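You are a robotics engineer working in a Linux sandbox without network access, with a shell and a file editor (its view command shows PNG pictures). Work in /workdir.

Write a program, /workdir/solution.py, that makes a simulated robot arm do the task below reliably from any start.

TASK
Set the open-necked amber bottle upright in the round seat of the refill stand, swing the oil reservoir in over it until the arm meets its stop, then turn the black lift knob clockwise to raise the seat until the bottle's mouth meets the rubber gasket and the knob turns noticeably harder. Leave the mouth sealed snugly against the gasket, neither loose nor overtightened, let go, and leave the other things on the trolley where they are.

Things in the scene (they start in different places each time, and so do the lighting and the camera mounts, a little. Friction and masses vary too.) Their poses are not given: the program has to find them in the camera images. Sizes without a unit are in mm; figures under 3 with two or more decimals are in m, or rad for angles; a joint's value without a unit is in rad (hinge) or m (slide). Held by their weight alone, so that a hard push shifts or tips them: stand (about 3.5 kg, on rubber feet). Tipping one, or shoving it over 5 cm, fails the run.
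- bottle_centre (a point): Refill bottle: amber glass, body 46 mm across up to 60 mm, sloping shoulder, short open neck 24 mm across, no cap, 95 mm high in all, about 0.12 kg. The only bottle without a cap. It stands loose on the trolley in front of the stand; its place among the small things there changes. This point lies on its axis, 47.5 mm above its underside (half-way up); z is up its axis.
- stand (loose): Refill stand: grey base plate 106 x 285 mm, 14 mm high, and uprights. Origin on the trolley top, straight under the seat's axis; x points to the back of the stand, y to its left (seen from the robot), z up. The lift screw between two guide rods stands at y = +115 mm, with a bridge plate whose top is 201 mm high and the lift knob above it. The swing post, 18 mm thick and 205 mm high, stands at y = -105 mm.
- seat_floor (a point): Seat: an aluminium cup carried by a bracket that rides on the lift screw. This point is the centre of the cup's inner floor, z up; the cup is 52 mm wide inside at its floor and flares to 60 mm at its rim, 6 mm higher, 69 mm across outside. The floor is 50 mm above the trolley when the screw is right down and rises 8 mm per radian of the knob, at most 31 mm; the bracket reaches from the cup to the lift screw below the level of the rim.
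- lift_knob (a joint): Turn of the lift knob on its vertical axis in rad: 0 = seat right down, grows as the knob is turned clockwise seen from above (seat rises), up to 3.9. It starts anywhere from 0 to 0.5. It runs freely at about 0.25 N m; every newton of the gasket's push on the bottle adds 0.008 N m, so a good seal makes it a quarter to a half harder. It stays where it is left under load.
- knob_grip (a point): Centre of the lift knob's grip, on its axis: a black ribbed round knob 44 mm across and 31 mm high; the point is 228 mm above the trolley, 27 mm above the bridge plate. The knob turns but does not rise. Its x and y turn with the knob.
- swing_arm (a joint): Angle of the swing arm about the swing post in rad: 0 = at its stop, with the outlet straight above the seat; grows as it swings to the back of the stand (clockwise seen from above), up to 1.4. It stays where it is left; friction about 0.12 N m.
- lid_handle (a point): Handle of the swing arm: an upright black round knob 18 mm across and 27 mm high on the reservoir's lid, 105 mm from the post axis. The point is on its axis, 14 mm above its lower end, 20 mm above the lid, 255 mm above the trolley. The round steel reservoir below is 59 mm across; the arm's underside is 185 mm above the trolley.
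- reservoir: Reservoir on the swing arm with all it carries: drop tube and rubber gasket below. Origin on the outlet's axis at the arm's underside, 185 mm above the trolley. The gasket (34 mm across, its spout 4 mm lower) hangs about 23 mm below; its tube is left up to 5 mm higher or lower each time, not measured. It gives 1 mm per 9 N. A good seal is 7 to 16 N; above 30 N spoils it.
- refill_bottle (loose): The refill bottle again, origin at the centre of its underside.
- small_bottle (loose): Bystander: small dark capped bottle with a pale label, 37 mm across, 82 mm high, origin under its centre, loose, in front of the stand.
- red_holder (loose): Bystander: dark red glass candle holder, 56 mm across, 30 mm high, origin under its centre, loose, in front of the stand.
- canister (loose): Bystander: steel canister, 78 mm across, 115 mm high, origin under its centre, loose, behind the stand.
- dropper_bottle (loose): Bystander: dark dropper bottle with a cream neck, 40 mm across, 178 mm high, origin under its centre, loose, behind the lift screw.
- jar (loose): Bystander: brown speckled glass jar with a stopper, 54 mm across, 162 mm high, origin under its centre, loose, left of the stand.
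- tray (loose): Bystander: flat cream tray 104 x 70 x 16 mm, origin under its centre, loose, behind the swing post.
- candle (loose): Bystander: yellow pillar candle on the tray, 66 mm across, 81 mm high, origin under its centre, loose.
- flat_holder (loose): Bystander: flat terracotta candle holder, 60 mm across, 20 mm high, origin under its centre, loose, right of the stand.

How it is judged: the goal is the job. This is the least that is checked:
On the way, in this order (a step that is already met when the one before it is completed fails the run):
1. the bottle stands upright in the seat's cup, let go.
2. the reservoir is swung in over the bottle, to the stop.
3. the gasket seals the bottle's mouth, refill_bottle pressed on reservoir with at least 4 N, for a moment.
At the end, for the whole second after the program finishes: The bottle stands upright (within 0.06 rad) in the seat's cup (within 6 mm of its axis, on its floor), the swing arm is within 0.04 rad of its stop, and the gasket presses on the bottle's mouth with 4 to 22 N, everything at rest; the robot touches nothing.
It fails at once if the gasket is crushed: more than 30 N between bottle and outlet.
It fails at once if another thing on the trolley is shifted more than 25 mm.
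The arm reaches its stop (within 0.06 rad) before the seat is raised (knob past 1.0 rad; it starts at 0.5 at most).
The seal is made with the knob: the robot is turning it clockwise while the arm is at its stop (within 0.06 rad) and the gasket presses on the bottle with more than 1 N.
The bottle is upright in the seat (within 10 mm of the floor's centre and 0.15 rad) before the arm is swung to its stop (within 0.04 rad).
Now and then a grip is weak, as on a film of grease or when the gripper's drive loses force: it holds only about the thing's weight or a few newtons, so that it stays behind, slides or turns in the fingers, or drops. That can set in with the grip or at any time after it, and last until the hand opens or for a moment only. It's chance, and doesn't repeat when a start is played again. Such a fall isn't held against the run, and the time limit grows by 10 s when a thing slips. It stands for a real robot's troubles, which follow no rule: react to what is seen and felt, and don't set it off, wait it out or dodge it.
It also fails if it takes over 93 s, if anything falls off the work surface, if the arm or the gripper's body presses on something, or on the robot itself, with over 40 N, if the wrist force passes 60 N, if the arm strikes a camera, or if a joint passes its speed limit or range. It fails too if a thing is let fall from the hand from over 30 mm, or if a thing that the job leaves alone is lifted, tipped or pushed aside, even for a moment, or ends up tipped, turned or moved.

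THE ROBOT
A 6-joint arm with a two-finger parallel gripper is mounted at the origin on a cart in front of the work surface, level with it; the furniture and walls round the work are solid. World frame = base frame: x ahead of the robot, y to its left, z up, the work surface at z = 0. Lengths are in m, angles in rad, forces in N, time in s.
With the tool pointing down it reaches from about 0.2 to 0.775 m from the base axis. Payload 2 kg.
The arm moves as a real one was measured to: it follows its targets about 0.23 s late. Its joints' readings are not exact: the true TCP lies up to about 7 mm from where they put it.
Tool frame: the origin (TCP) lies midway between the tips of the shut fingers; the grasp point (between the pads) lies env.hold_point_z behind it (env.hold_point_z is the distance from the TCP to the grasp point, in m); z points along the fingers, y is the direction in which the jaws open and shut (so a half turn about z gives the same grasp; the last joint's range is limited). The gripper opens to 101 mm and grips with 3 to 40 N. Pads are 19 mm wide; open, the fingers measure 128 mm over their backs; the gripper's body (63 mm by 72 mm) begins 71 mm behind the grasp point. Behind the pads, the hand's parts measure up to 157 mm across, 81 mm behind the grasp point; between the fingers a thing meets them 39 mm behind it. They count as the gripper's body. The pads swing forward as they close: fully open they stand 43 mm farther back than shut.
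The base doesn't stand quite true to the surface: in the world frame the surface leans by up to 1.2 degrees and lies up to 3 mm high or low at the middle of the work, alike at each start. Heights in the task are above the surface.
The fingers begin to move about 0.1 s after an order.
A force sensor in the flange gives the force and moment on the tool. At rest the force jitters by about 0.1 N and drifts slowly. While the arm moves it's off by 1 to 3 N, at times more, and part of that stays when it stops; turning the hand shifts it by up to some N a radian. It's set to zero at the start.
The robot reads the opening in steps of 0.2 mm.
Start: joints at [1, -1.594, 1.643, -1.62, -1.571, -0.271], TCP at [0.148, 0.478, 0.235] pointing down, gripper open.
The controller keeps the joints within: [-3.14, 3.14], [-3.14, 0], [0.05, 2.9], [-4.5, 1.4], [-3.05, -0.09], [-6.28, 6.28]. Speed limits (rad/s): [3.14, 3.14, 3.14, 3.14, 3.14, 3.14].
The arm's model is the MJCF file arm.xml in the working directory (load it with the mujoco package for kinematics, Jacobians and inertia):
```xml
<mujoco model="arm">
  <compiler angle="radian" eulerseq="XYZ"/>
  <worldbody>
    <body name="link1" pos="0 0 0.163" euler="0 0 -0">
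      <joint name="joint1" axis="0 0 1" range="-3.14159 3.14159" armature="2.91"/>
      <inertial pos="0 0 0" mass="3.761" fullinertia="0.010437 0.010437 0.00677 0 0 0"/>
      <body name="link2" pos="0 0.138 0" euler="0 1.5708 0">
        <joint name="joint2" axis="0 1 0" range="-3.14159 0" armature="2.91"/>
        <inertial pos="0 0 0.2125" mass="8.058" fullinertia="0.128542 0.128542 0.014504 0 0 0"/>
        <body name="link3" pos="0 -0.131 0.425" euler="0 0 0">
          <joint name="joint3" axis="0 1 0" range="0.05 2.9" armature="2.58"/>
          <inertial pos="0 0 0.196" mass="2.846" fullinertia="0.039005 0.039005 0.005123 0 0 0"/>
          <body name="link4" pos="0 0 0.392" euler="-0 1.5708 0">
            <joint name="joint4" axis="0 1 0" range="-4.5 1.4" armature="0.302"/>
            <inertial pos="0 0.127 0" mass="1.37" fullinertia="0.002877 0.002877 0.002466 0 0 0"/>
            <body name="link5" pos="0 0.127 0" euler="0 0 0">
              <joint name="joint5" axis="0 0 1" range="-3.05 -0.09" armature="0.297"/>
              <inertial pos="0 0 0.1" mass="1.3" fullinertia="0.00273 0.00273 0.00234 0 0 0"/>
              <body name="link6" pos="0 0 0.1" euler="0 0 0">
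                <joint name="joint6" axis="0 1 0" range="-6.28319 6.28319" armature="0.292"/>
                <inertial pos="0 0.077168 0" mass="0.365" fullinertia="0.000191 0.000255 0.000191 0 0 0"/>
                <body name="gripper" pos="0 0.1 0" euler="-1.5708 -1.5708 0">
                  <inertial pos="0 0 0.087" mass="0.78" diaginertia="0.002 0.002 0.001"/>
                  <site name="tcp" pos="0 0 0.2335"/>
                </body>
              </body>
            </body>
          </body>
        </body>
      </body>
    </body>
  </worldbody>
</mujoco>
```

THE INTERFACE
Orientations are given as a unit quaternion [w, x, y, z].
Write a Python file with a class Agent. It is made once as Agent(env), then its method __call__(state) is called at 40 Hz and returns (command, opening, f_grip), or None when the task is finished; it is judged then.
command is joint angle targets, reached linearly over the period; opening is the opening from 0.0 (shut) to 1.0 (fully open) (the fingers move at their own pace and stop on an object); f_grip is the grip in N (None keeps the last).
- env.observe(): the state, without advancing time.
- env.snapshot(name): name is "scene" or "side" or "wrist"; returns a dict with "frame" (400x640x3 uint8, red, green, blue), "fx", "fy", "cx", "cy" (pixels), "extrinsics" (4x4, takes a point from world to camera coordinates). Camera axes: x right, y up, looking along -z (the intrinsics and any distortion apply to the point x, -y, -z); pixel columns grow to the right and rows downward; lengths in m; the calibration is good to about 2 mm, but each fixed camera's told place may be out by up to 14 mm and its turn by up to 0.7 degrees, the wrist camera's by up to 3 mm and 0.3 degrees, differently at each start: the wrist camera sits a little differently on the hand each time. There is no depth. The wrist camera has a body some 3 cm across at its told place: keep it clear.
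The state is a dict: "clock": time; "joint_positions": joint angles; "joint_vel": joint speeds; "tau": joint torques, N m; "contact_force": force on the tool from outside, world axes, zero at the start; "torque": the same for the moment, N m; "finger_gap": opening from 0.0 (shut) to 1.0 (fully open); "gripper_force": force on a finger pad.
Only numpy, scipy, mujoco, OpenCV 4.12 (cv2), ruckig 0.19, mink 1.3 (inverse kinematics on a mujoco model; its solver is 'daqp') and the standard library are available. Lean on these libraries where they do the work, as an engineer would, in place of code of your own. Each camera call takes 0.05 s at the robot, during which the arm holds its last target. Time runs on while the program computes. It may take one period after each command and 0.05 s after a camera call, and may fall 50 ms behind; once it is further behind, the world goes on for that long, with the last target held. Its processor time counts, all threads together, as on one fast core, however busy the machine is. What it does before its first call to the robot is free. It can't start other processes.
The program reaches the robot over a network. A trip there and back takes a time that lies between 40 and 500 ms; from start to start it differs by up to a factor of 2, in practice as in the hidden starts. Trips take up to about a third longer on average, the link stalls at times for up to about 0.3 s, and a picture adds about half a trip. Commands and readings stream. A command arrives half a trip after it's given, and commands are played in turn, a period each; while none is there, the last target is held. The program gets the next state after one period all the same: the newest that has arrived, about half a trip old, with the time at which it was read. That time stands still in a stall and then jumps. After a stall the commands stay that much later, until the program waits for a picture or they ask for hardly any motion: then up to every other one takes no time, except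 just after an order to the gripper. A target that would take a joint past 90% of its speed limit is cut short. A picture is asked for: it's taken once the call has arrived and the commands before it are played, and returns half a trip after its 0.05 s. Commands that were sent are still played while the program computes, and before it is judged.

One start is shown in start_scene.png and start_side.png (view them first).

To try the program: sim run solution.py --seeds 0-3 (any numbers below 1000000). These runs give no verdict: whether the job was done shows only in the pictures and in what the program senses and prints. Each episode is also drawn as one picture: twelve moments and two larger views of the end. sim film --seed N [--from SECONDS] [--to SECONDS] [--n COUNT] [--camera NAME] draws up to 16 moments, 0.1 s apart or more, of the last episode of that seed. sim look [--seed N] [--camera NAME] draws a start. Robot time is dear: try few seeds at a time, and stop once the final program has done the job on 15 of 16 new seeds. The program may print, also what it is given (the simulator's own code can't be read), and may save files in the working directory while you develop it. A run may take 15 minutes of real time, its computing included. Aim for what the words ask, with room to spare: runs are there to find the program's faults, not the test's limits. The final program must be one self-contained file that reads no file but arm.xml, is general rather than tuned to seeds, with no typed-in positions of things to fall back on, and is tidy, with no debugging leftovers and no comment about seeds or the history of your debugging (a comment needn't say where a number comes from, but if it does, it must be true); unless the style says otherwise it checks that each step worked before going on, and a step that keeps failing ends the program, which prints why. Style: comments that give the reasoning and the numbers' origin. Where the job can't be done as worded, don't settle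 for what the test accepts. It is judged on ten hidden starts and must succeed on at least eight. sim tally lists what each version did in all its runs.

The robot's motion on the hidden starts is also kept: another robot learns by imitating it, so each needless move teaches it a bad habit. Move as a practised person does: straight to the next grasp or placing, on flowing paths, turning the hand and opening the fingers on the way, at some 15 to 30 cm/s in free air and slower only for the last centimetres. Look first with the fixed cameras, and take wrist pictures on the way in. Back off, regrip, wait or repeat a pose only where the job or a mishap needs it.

View /workdir/start_scene.png

View /workdir/start_side.png

```bash
cd /workdir; ls -la; cat arm.xml | head -50; sim --help; sim run --help; sim look --help; sim film --help; nproc; python -V; python -c "import matplotlib, PIL"
```

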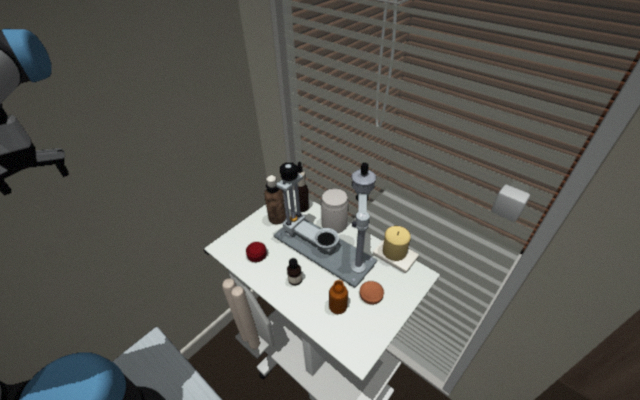

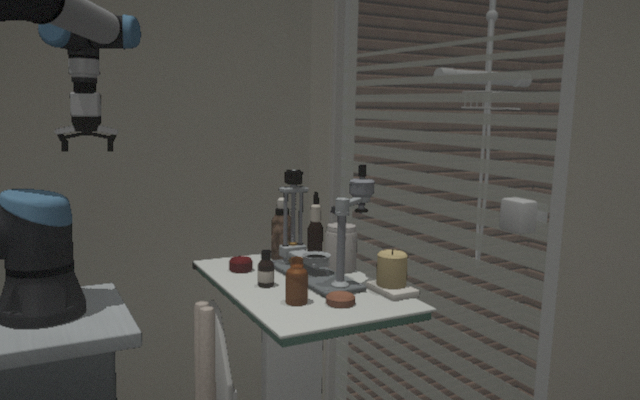

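```text
total 784
drwxr-xr-x  3 agent agent   4096 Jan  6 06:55 .
drwxr-xr-x 23 root  root    4096 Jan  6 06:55 ..
-rw-r--r--  1 agent agent   1909 Jan  1  1970 arm.xml
drwxr-xr-x  2 agent agent   4096 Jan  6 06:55 pics
-rw-r--r--  1 agent agent 406997 Jan  1  1970 start_scene.png
-rw-r--r--  1 agent agent 373136 Jan  1  1970 start_side.png
<mujoco model="arm">
  <compiler angle="radian" eulerseq="XYZ"/>
  <worldbody>
    <body name="link1" pos="0 0 0.163" euler="0 0 -0">
      <joint name="joint1" axis="0 0 1" range="-3.14159 3.14159" armature="2.91"/>
      <inertial pos="0 0 0" mass="3.761" fullinertia="0.010437 0.010437 0.00677 0 0 0"/>
      <body name="link2" pos="0 0.138 0" euler="0 1.5708 0">
        <joint name="joint2" axis="0 1 0" range="-3.14159 0" armature="2.91"/>
        <inertial pos="0 0 0.2125" mass="8.058" fullinertia="0.128542 0.128542 0.014504 0 0 0"/>
        <body name="link3" pos="0 -0.131 0.425" euler="0 0 0">
          <joint name="joint3" axis="0 1 0" range="0.05 2.9" armature="2.58"/>
          <inertial pos="0 0 0.196" mass="2.846" fullinertia="0.039005 0.039005 0.005123 0 0 0"/>
          <body name="link4" pos="0 0 0.392" euler="-0 1.5708 0">
            <joint name="joint4" axis="0 1 0" range="-4.5 1.4" armature="0.302"/>
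            <inertial pos="0 0.127 0" mass="1.37" fullinertia="0.002877 0.002877 0.002466 0 0 0"/>
            <body name="link5" pos="0 0.127 0" euler="0 0 0">
              <joint name="joint5" axis="0 0 1" range="-3.05 -0.09" armature="0.297"/>
              <inertial pos="0 0 0.1" mass="1.3" fullinertia="0.00273 0.00273 0.00234 0 0 0"/>
              <body name="link6" pos="0 0 0.1" euler="0 0 0">
                <joint name="joint6" axis="0 1 0" range="-6.28319 6.28319" armature="0.292"/>
                <inertial pos="0 0.077168 0" mass="0.365" fullinertia="0.000191 0.000255 0.000191 0 0 0"/>
                <body name="gripper" pos="0 0.1 0" euler="-1.5708 -1.5708 0">
                  <inertial pos="0 0 0.087" mass="0.78" diaginertia="0.002 0.002 0.001"/>
                  <site name="tcp" pos="0 0 0.2335"/>
                </body>
              </body>
            </body>
          </body>
        </body>
      </body>
    </body>
  </worldbody>
</mujoco>usage: sim [-h] {run,look,film,tally} ...

positional arguments:
  {run,look,film,tally}

options:
  -h, --help            show this help message and exit
usage: sim run [-h] [--seeds SEEDS] [--film] program

positional arguments:
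  program

options:
  -h, --help     show this help message and exit
  --seeds SEEDS
  --film
usage: sim look [-h] [--seed SEED] [--camera CAMERA]

options:
  -h, --help       show this help message and exit
  --seed SEED
  --camera CAMERA
usage: sim film [-h] [--seed SEED] [--from START] [--to STOP] [--n N]
                [--camera CAMERA]

options:
  -h, --help       show this help message and exit
  --seed SEED
  --from START
  --to STOP
  --n N
  --camera CAMERA
4
Python 3.13.15
Traceback (most recent call last):
  File "<string>", line 1, in <module>
    import matplotlib, PIL
ModuleNotFoundError: No module named 'matplotlib'
```

```bash
cd /workdir; mkdir -p data; cat > cap.py <<'E'
import pickle, time, numpy as np, os
class Agent:
    def __init__(s, env):
        s.env=env
        print([a for a in dir(env) if not a.startswith('_')], env.hold_point_z)
        st=env.observe(); print(st)
        d={n:env.snapshot(n) for n in ('scene','side','wrist')}
        d['state']=st
        print(env.observe()['clock'])
        for n in ('scene','side','wrist'):
            print(n,{k:v for k,v in d[n].items() if k!='frame'})
        i=len([f for f in os.listdir('data') if f.startswith('start')])
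        pickle.dump(d,open(f'data/start_{time.time():.3f}.pkl','wb'))
    def __call__(s,st): return None
E
time sim run cap.py --seeds 0-1; ls data pics; sim look --seed 1 --camera wrist
```

```text
seed 0: ran (1.67 s)
  peaks (forces smoothed over 0.04 s; joint_speed as a share of its limit): {'wrist_N': 0.04, 'joint_speed': 0.0}
  printed:
    ['Unreachable', 'hold_point_z', 'observe', 'snapshot'] 0.015
    {'clock': 0.0, 'joint_positions': array([ 0.999696, -1.5939  ,  1.643412, -1.6203  , -1.5708  , -0.27132 ]), 'joint_vel': array([ 0.0004002 , -0.00030758, -0.00129877, -0.00030468, -0.00108653,
            0.00012466]), 'tau': array([-3.95188816e-02, -2.21167942e+01, -2.24436537e+01, -2.37417507e+00,
           -1.90589064e-02,  5.97066524e-03]), 'contact_force': array([0., 0., 0.]), 'torque': array([-3.00795041e-05, -4.23228232e-04,  2.56015159e-04]), 'gripper_force': 0.0, 'finger_gap': 0.9995039682539683}
    0.3583
    scene {'fx': 350.3559320508979, 'fy': 350.3559320508979, 'cx': 321.0650046173658, 'cy': 205.95361820960673, 'extrinsics': array([[ 0.67205247, -0.7389972 , -0.04720819, -0.35820552],
           [ 0.53916444,  0.44463005,  0.71526626, -0.4090476 ],
           [-0.50758958, -0.50614943,  0.69725574, -0.67849667],
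           [ 0.        ,  0.        ,  0.        ,  1.        ]])}
    side {'fx': 584.80549378199, 'fy': 584.80549378199, 'cx': 314.8776008790939, 'cy': 205.10409155117063, 'extrinsics': array([[ 0.88270833, -0.46809734, -0.0413629 , -0.48076574],
           [ 0.10108003,  0.103173  ,  0.9895141 , -0.2142625 ],
           [-0.45892139, -0.8776333 ,  0.13838696, -1.07799131],
           [ 0.        ,  0.        ,  0.        ,  1.        ]])}
    wrist {'fx': 386.02518161793637, 'fy': 386.02518161793637, 'cx': 320.568798151545, 'cy': 198.66097015017172, 'extrinsics': array([[ 9.55078642e-01, -2.96351953e-01, -5.53882484e-04,
             5.10897155e-03],
           [ 2.76385272e-01,  8.91401641e-01, -3.59185602e-01,
            -3.95423872e-01],
           [ 1.06939086e-01,  3.42897412e-01,  9.33265984e-01,
            -5.89962509e-01],
           [ 0.00000000e+00,  0.00000000e+00,  0.00000000e+00,
             1.00000000e+00]])}
seed 1: ran (1.67 s)
  peaks (forces smoothed over 0.04 s; joint_speed as a share of its limit): {'wrist_N': 0.04, 'joint_speed': 0.0}
  printed:
    ['Unreachable', 'hold_point_z', 'observe', 'snapshot'] 0.015
    {'clock': 0.0, 'joint_positions': array([ 0.999696, -1.5939  ,  1.6434  , -1.6203  , -1.5708  , -0.271296]), 'joint_vel': array([-2.58992575e-04,  1.57106800e-04, -1.15817537e-03,  5.23774841e-05,
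            7.47787614e-04,  9.56405173e-04]), 'tau': array([-3.63533314e-02, -2.21359362e+01, -2.24364288e+01, -2.37200721e+00,
           -2.92796677e-03,  1.37253976e-02]), 'contact_force': array([0., 0., 0.]), 'torque': array([0.00490546, 0.00327012, 0.00184843]), 'gripper_force': 0.0, 'finger_gap': 0.9995039682539683}
    0.35
    scene {'fx': 350.3559320508979, 'fy': 350.3559320508979, 'cx': 321.0650046173658, 'cy': 205.95361820960673, 'extrinsics': array([[ 0.68005525, -0.73285057, -0.02132816, -0.37408278],
           [ 0.51464849,  0.4564496 ,  0.72580348, -0.42525409],
           [-0.52217027, -0.50456298,  0.68757139, -0.64492071],
           [ 0.        ,  0.        ,  0.        ,  1.        ]])}
    side {'fx': 584.80549378199, 'fy': 584.80549378199, 'cx': 314.8776008790939, 'cy': 205.10409155117063, 'extrinsics': array([[ 0.88582902, -0.46337043, -0.02438833, -0.49452178],
           [ 0.10169877,  0.1425995 ,  0.98454189, -0.19338564],
           [-0.45272984, -0.87461604,  0.17344298, -1.07905936],
           [ 0.        ,  0.        ,  0.        ,  1.        ]])}
    wrist {'fx': 386.02518161793637, 'fy': 386.02518161793637, 'cx': 320.568798151545, 'cy': 198.66097015017172, 'extrinsics': array([[ 9.55078656e-01, -2.96351908e-01, -5.53765748e-04,
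             5.10840106e-03],
           [ 2.76385275e-01,  8.91401655e-01, -3.59185564e-01,
            -3.95424350e-01],
           [ 1.06938955e-01,  3.42897413e-01,  9.33265999e-01,
            -5.89960568e-01],
           [ 0.00000000e+00,  0.00000000e+00,  0.00000000e+00,
             1.00000000e+00]])}
2 run
data:
start_1799218535.987.pkl
start_1799218535.997.pkl

pics:
picture: /workdir/pics/look_1.png

real	0m5.873s
user	0m0.031s
sys	0m0.002s
```

```bash
cd /workdir; sed -i '/print/d; /for n in (.scene.,.side.,.wrist.):$/d' cap.py; cat cap.py; sim run cap.py --seeds 2-11 | grep seed; python - <<'E'
import pickle,glob,cv2,numpy as np,os
fs=sorted(glob.glob('data/start_1*.pkl'))
print(fs)
ims=[];ims2=[]
for f in fs:
    d=pickle.load(open(f,'rb'))
    for n in ('scene','side'):
        E=d[n]['extrinsics'];print(n,np.round(-E[:3,:3].T@E[:3,3],3),end=' ')
    print()
    ims.append(cv2.resize(d['scene']['frame'][140:380,180:480,::-1],None,fx=1.6,fy=1.6,interpolation=cv2.INTER_CUBIC))
    ims2.append(cv2.resize(d['side']['frame'][130:370,170:470,::-1],None,fx=1.6,fy=1.6,interpolation=cv2.INTER_CUBIC))
for nm,I in (('a',ims),('b',ims2)):
    cv2.imwrite(f'pics/{nm}.png',np.vstack([np.hstack(I[i:i+4]) for i in (0,4,8)]))
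E
```

View /workdir/pics/a.png

View /workdir/pics/b.png

View /workdir/pics/look_1.png

```text
import pickle, time, numpy as np, os
class Agent:
    def __init__(s, env):
        s.env=env
        d={n:env.snapshot(n) for n in ('scene','side','wrist')}
        d['state']=st
        i=len([f for f in os.listdir('data') if f.startswith('start')])
        pickle.dump(d,open(f'data/start_{time.time():.3f}.pkl','wb'))
    def __call__(s,st): return None
seed 2: stopped at 0.51 s: the program stopped with an error, or used up its computing time (0.51 s)
seed 3: stopped at 0.33 s: the program stopped with an error, or used up its computing time (0.33 s)
seed 4: stopped at 0.47 s: the program stopped with an error, or used up its computing time (0.47 s)
seed 5: stopped at 0.62 s: the program stopped with an error, or used up its computing time (0.62 s)
seed 6: stopped at 0.40 s: the program stopped with an error, or used up its computing time (0.4 s)
seed 7: stopped at 0.37 s: the program stopped with an error, or used up its computing time (0.37 s)
seed 8: stopped at 0.36 s: the program stopped with an error, or used up its computing time (0.36 s)
seed 9: stopped at 0.35 s: the program stopped with an error, or used up its computing time (0.35 s)
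seed 10: stopped at 0.34 s: the program stopped with an error, or used up its computing time (0.34 s)
seed 11: stopped at 0.35 s: the program stopped with an error, or used up its computing time (0.35 s)
['data/start_1799218535.987.pkl', 'data/start_1799218535.997.pkl']
scene [ 0.136 -0.405  0.744] side [-0.031 -1.145  0.365] 
scene [ 0.117 -0.426  0.749] side [-0.049 -1.149  0.341] 
Traceback (most recent call last):
  File "<stdin>", line 13, in <module>
ValueError: need at least one array to concatenate
```

```text
The path /workdir/pics/a.png does not exist. Please provide a valid path.
```

```text
The path /workdir/pics/b.png does not exist. Please provide a valid path.
```

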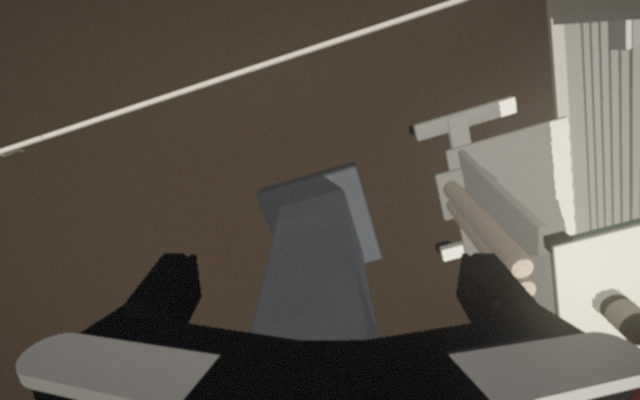

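```bash
cd /workdir; sed -i "s/d\['state'\]=st/d['state']=env.observe()/" cap.py; for s in 2 3 4 5 6 7 8 9 10 11; do sim run cap.py --seeds $s | grep seed; mv data/start_1*$(ls data | grep start_17 | tail -1 | sed 's/.*_1//') data/s$s.pkl; done; ls data; mv data/start_1799218535.987.pkl data/s0.pkl;  mv data/start_1799218535.997.pkl data/s1.pkl; python - <<'E'
import pickle,glob,cv2,numpy as np,os
fs=[f'data/s{i}.pkl' for i in range(12)]
ims=[];ims2=[]
for f in fs:
    d=pickle.load(open(f,'rb'))
    for n in ('scene','side'):
        E=d[n]['extrinsics'];print(n,np.round(-E[:3,:3].T@E[:3,3],3),end=' ')
    print()
    ims.append(cv2.resize(d['scene']['frame'][140:380,180:480,::-1],None,fx=1.6,fy=1.6,interpolation=cv2.INTER_CUBIC))
    ims2.append(cv2.resize(d['side']['frame'][130:370,170:470,::-1],None,fx=1.6,fy=1.6,interpolation=cv2.INTER_CUBIC))
for nm,I in (('a',ims),('b',ims2)):
    cv2.imwrite(f'pics/{nm}.png',np.vstack([np.hstack(I[i:i+4]) for i in (0,4,8)]))
E
```

View /workdir/pics/a.png

View /workdir/pics/b.png

```text
seed 2: ran (1.81 s)
seed 3: ran (1.63 s)
seed 4: ran (1.77 s)
seed 5: ran (1.92 s)
seed 6: ran (1.7 s)
seed 7: ran (1.67 s)
seed 8: ran (1.66 s)
seed 9: ran (1.65 s)
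seed 10: ran (1.64 s)
seed 11: ran (1.65 s)
s10.pkl
s11.pkl
s2.pkl
s3.pkl
s4.pkl
s5.pkl
s6.pkl
s7.pkl
s8.pkl
s9.pkl
start_1799218535.987.pkl
start_1799218535.997.pkl
scene [ 0.136 -0.405  0.744] side [-0.031 -1.145  0.365] 
scene [ 0.117 -0.426  0.749] side [-0.049 -1.149  0.341] 
scene [ 0.11 -0.42  0.75] side [-0.024 -1.145  0.362] 
scene [ 0.122 -0.407  0.755] side [-0.049 -1.144  0.36 ] 
scene [ 0.128 -0.399  0.773] side [-0.042 -1.147  0.366] 
scene [ 0.128 -0.394  0.747] side [-0.024 -1.156  0.356] 
scene [ 0.137 -0.392  0.774] side [-0.049 -1.147  0.372] 
scene [ 0.101 -0.413  0.741] side [-0.049 -1.164  0.34 ] 
scene [ 0.107 -0.402  0.764] side [-0.022 -1.146  0.364] 
scene [ 0.109 -0.39   0.746] side [-0.031 -1.166  0.345] 
scene [ 0.104 -0.398  0.746] side [-0.035 -1.122  0.347] 
scene [ 0.103 -0.401  0.764] side [-0.041 -1.153  0.355]
```

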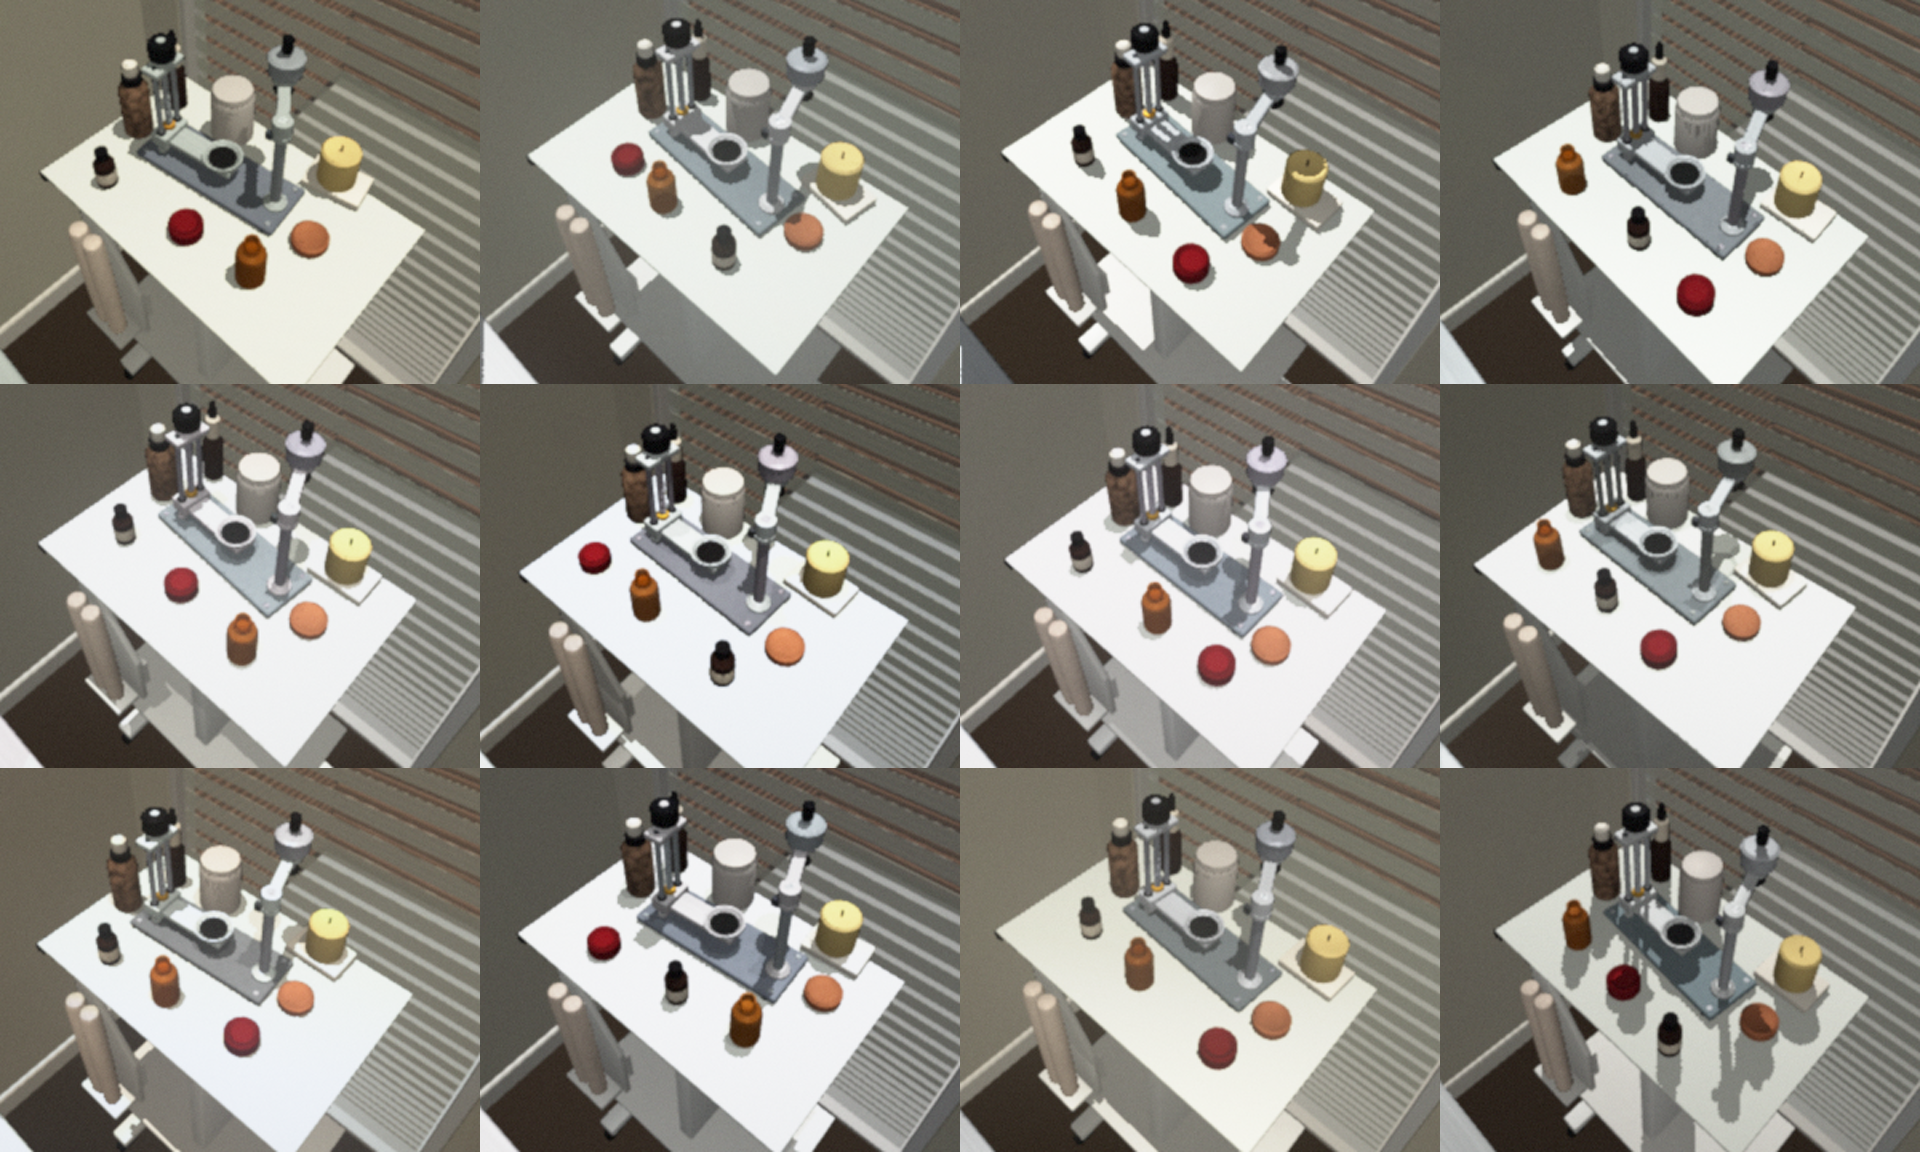

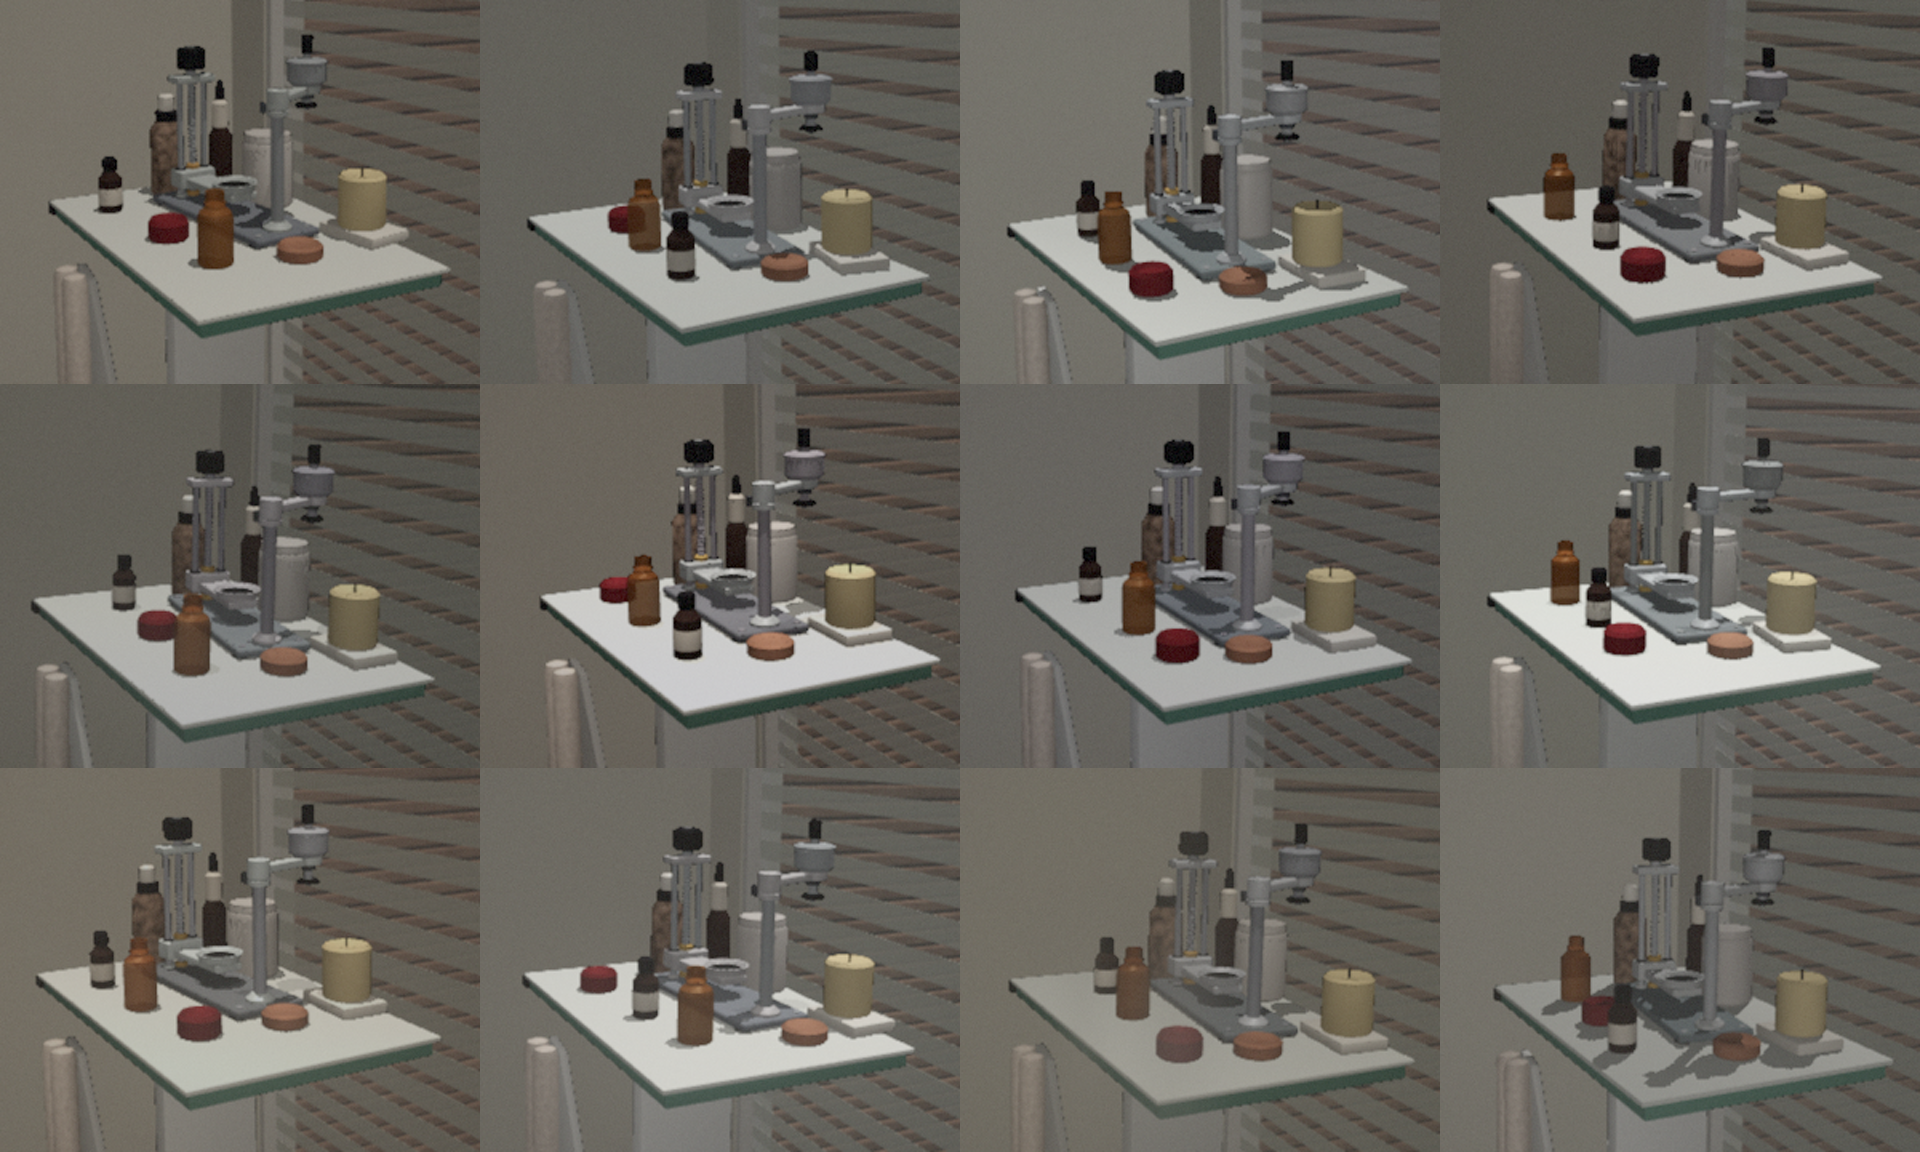

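```bash
cd /workdir; cat > u.py <<'E'
import pickle,cv2,numpy as np,mujoco
np.set_printoptions(precision=4,suppress=True,linewidth=160)
m=mujoco.MjModel.from_xml_path('arm.xml');D=mujoco.MjData(m)
def fk(q):
    D.qpos[:]=q;mujoco.mj_kinematics(m,D);T=np.eye(4);T[:3,:3]=D.site_xmat[0].reshape(3,3);T[:3,3]=D.site_xpos[0];return T
def ray(s,u,v):
    E=s['extrinsics'];R=E[:3,:3];c=-R.T@E[:3,3]
    return c,R.T@np.array([(u-s['cx'])/s['fx'],-(v-s['cy'])/s['fy'],-1])
def atz(s,u,v,z):
    c,d=ray(s,u,v);return c+d*(z-c[2])/d[2]
def proj(s,P):
    p=np.atleast_2d(P)@s['extrinsics'][:3,:3].T+s['extrinsics'][:3,3]
    return np.c_[s['cx']+s['fx']*p[:,0]/-p[:,2],s['cy']-s['fy']*p[:,1]/-p[:,2]]
E
python - <<'E'
from u import *
for i in (0,1,2):
    d=pickle.load(open(f'data/s{i}.pkl','rb'))
    T=fk(d['state']['joint_positions']);print(np.linalg.inv(T)@np.linalg.inv(d['wrist']['extrinsics']))
print(T)
d=pickle.load(open(f'data/s0.pkl','rb'));s=d['scene']
for n,u,v,z in (('seat',223,158,.05),('knob',161,45,.235),('handle',288,44,.255),('post',283,122,.205),('bottle',251,243,.095),('small',104,150,.08),('red',186,222,.03),('c1',41,174,0),('c2',424,231,0),('jar',130,64,.16)):
    print(n,atz(s,u/1.6+180,v/1.6+140,z))
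cv2.imwrite('pics/a.png',np.hstack([cv2.resize(d['scene']['frame'][140:340,230:430,::-1],None,fx=4.5,fy=4.5,interpolation=cv2.INTER_CUBIC),cv2.resize(d['side']['frame'][130:330,230:430,::-1],None,fx=4.5,fy=4.5,interpolation=cv2.INTER_CUBIC)]))
E
```

View /workdir/pics/a.png

```text
[[-0.0011  0.9333  0.3592  0.081 ]
 [ 1.      0.0008  0.0009 -0.0043]
 [ 0.0006  0.3592 -0.9333 -0.1736]
 [ 0.      0.      0.      1.    ]]
[[-0.0011  0.9333  0.3592  0.081 ]
 [ 1.      0.0008  0.0009 -0.0042]
 [ 0.0006  0.3592 -0.9333 -0.1736]
 [ 0.      0.      0.      1.    ]]
[[-0.0011  0.9333  0.3592  0.081 ]
 [ 1.      0.0008  0.0009 -0.0043]
 [ 0.0006  0.3592 -0.9333 -0.1736]
 [ 0.      0.      0.      1.    ]]
[[ 0.2953  0.9554  0.      0.1477]
 [ 0.9554 -0.2953  0.      0.4777]
 [ 0.      0.     -1.      0.235 ]
 [ 0.      0.      0.      1.    ]]
seat [0.569  0.0222 0.05  ]
knob [0.5554 0.1303 0.235 ]
handle [ 0.6608 -0.0262  0.255 ]
post [ 0.5736 -0.0899  0.205 ]
bottle [ 0.4561 -0.1361  0.095 ]
small [0.4358 0.1573 0.08  ]
red [ 0.4497 -0.0115  0.03  ]
c1 [0.3641 0.2623 0.    ]
c2 [ 0.6984 -0.2812  0.    ]
jar [0.5482 0.2096 0.16  ]
```

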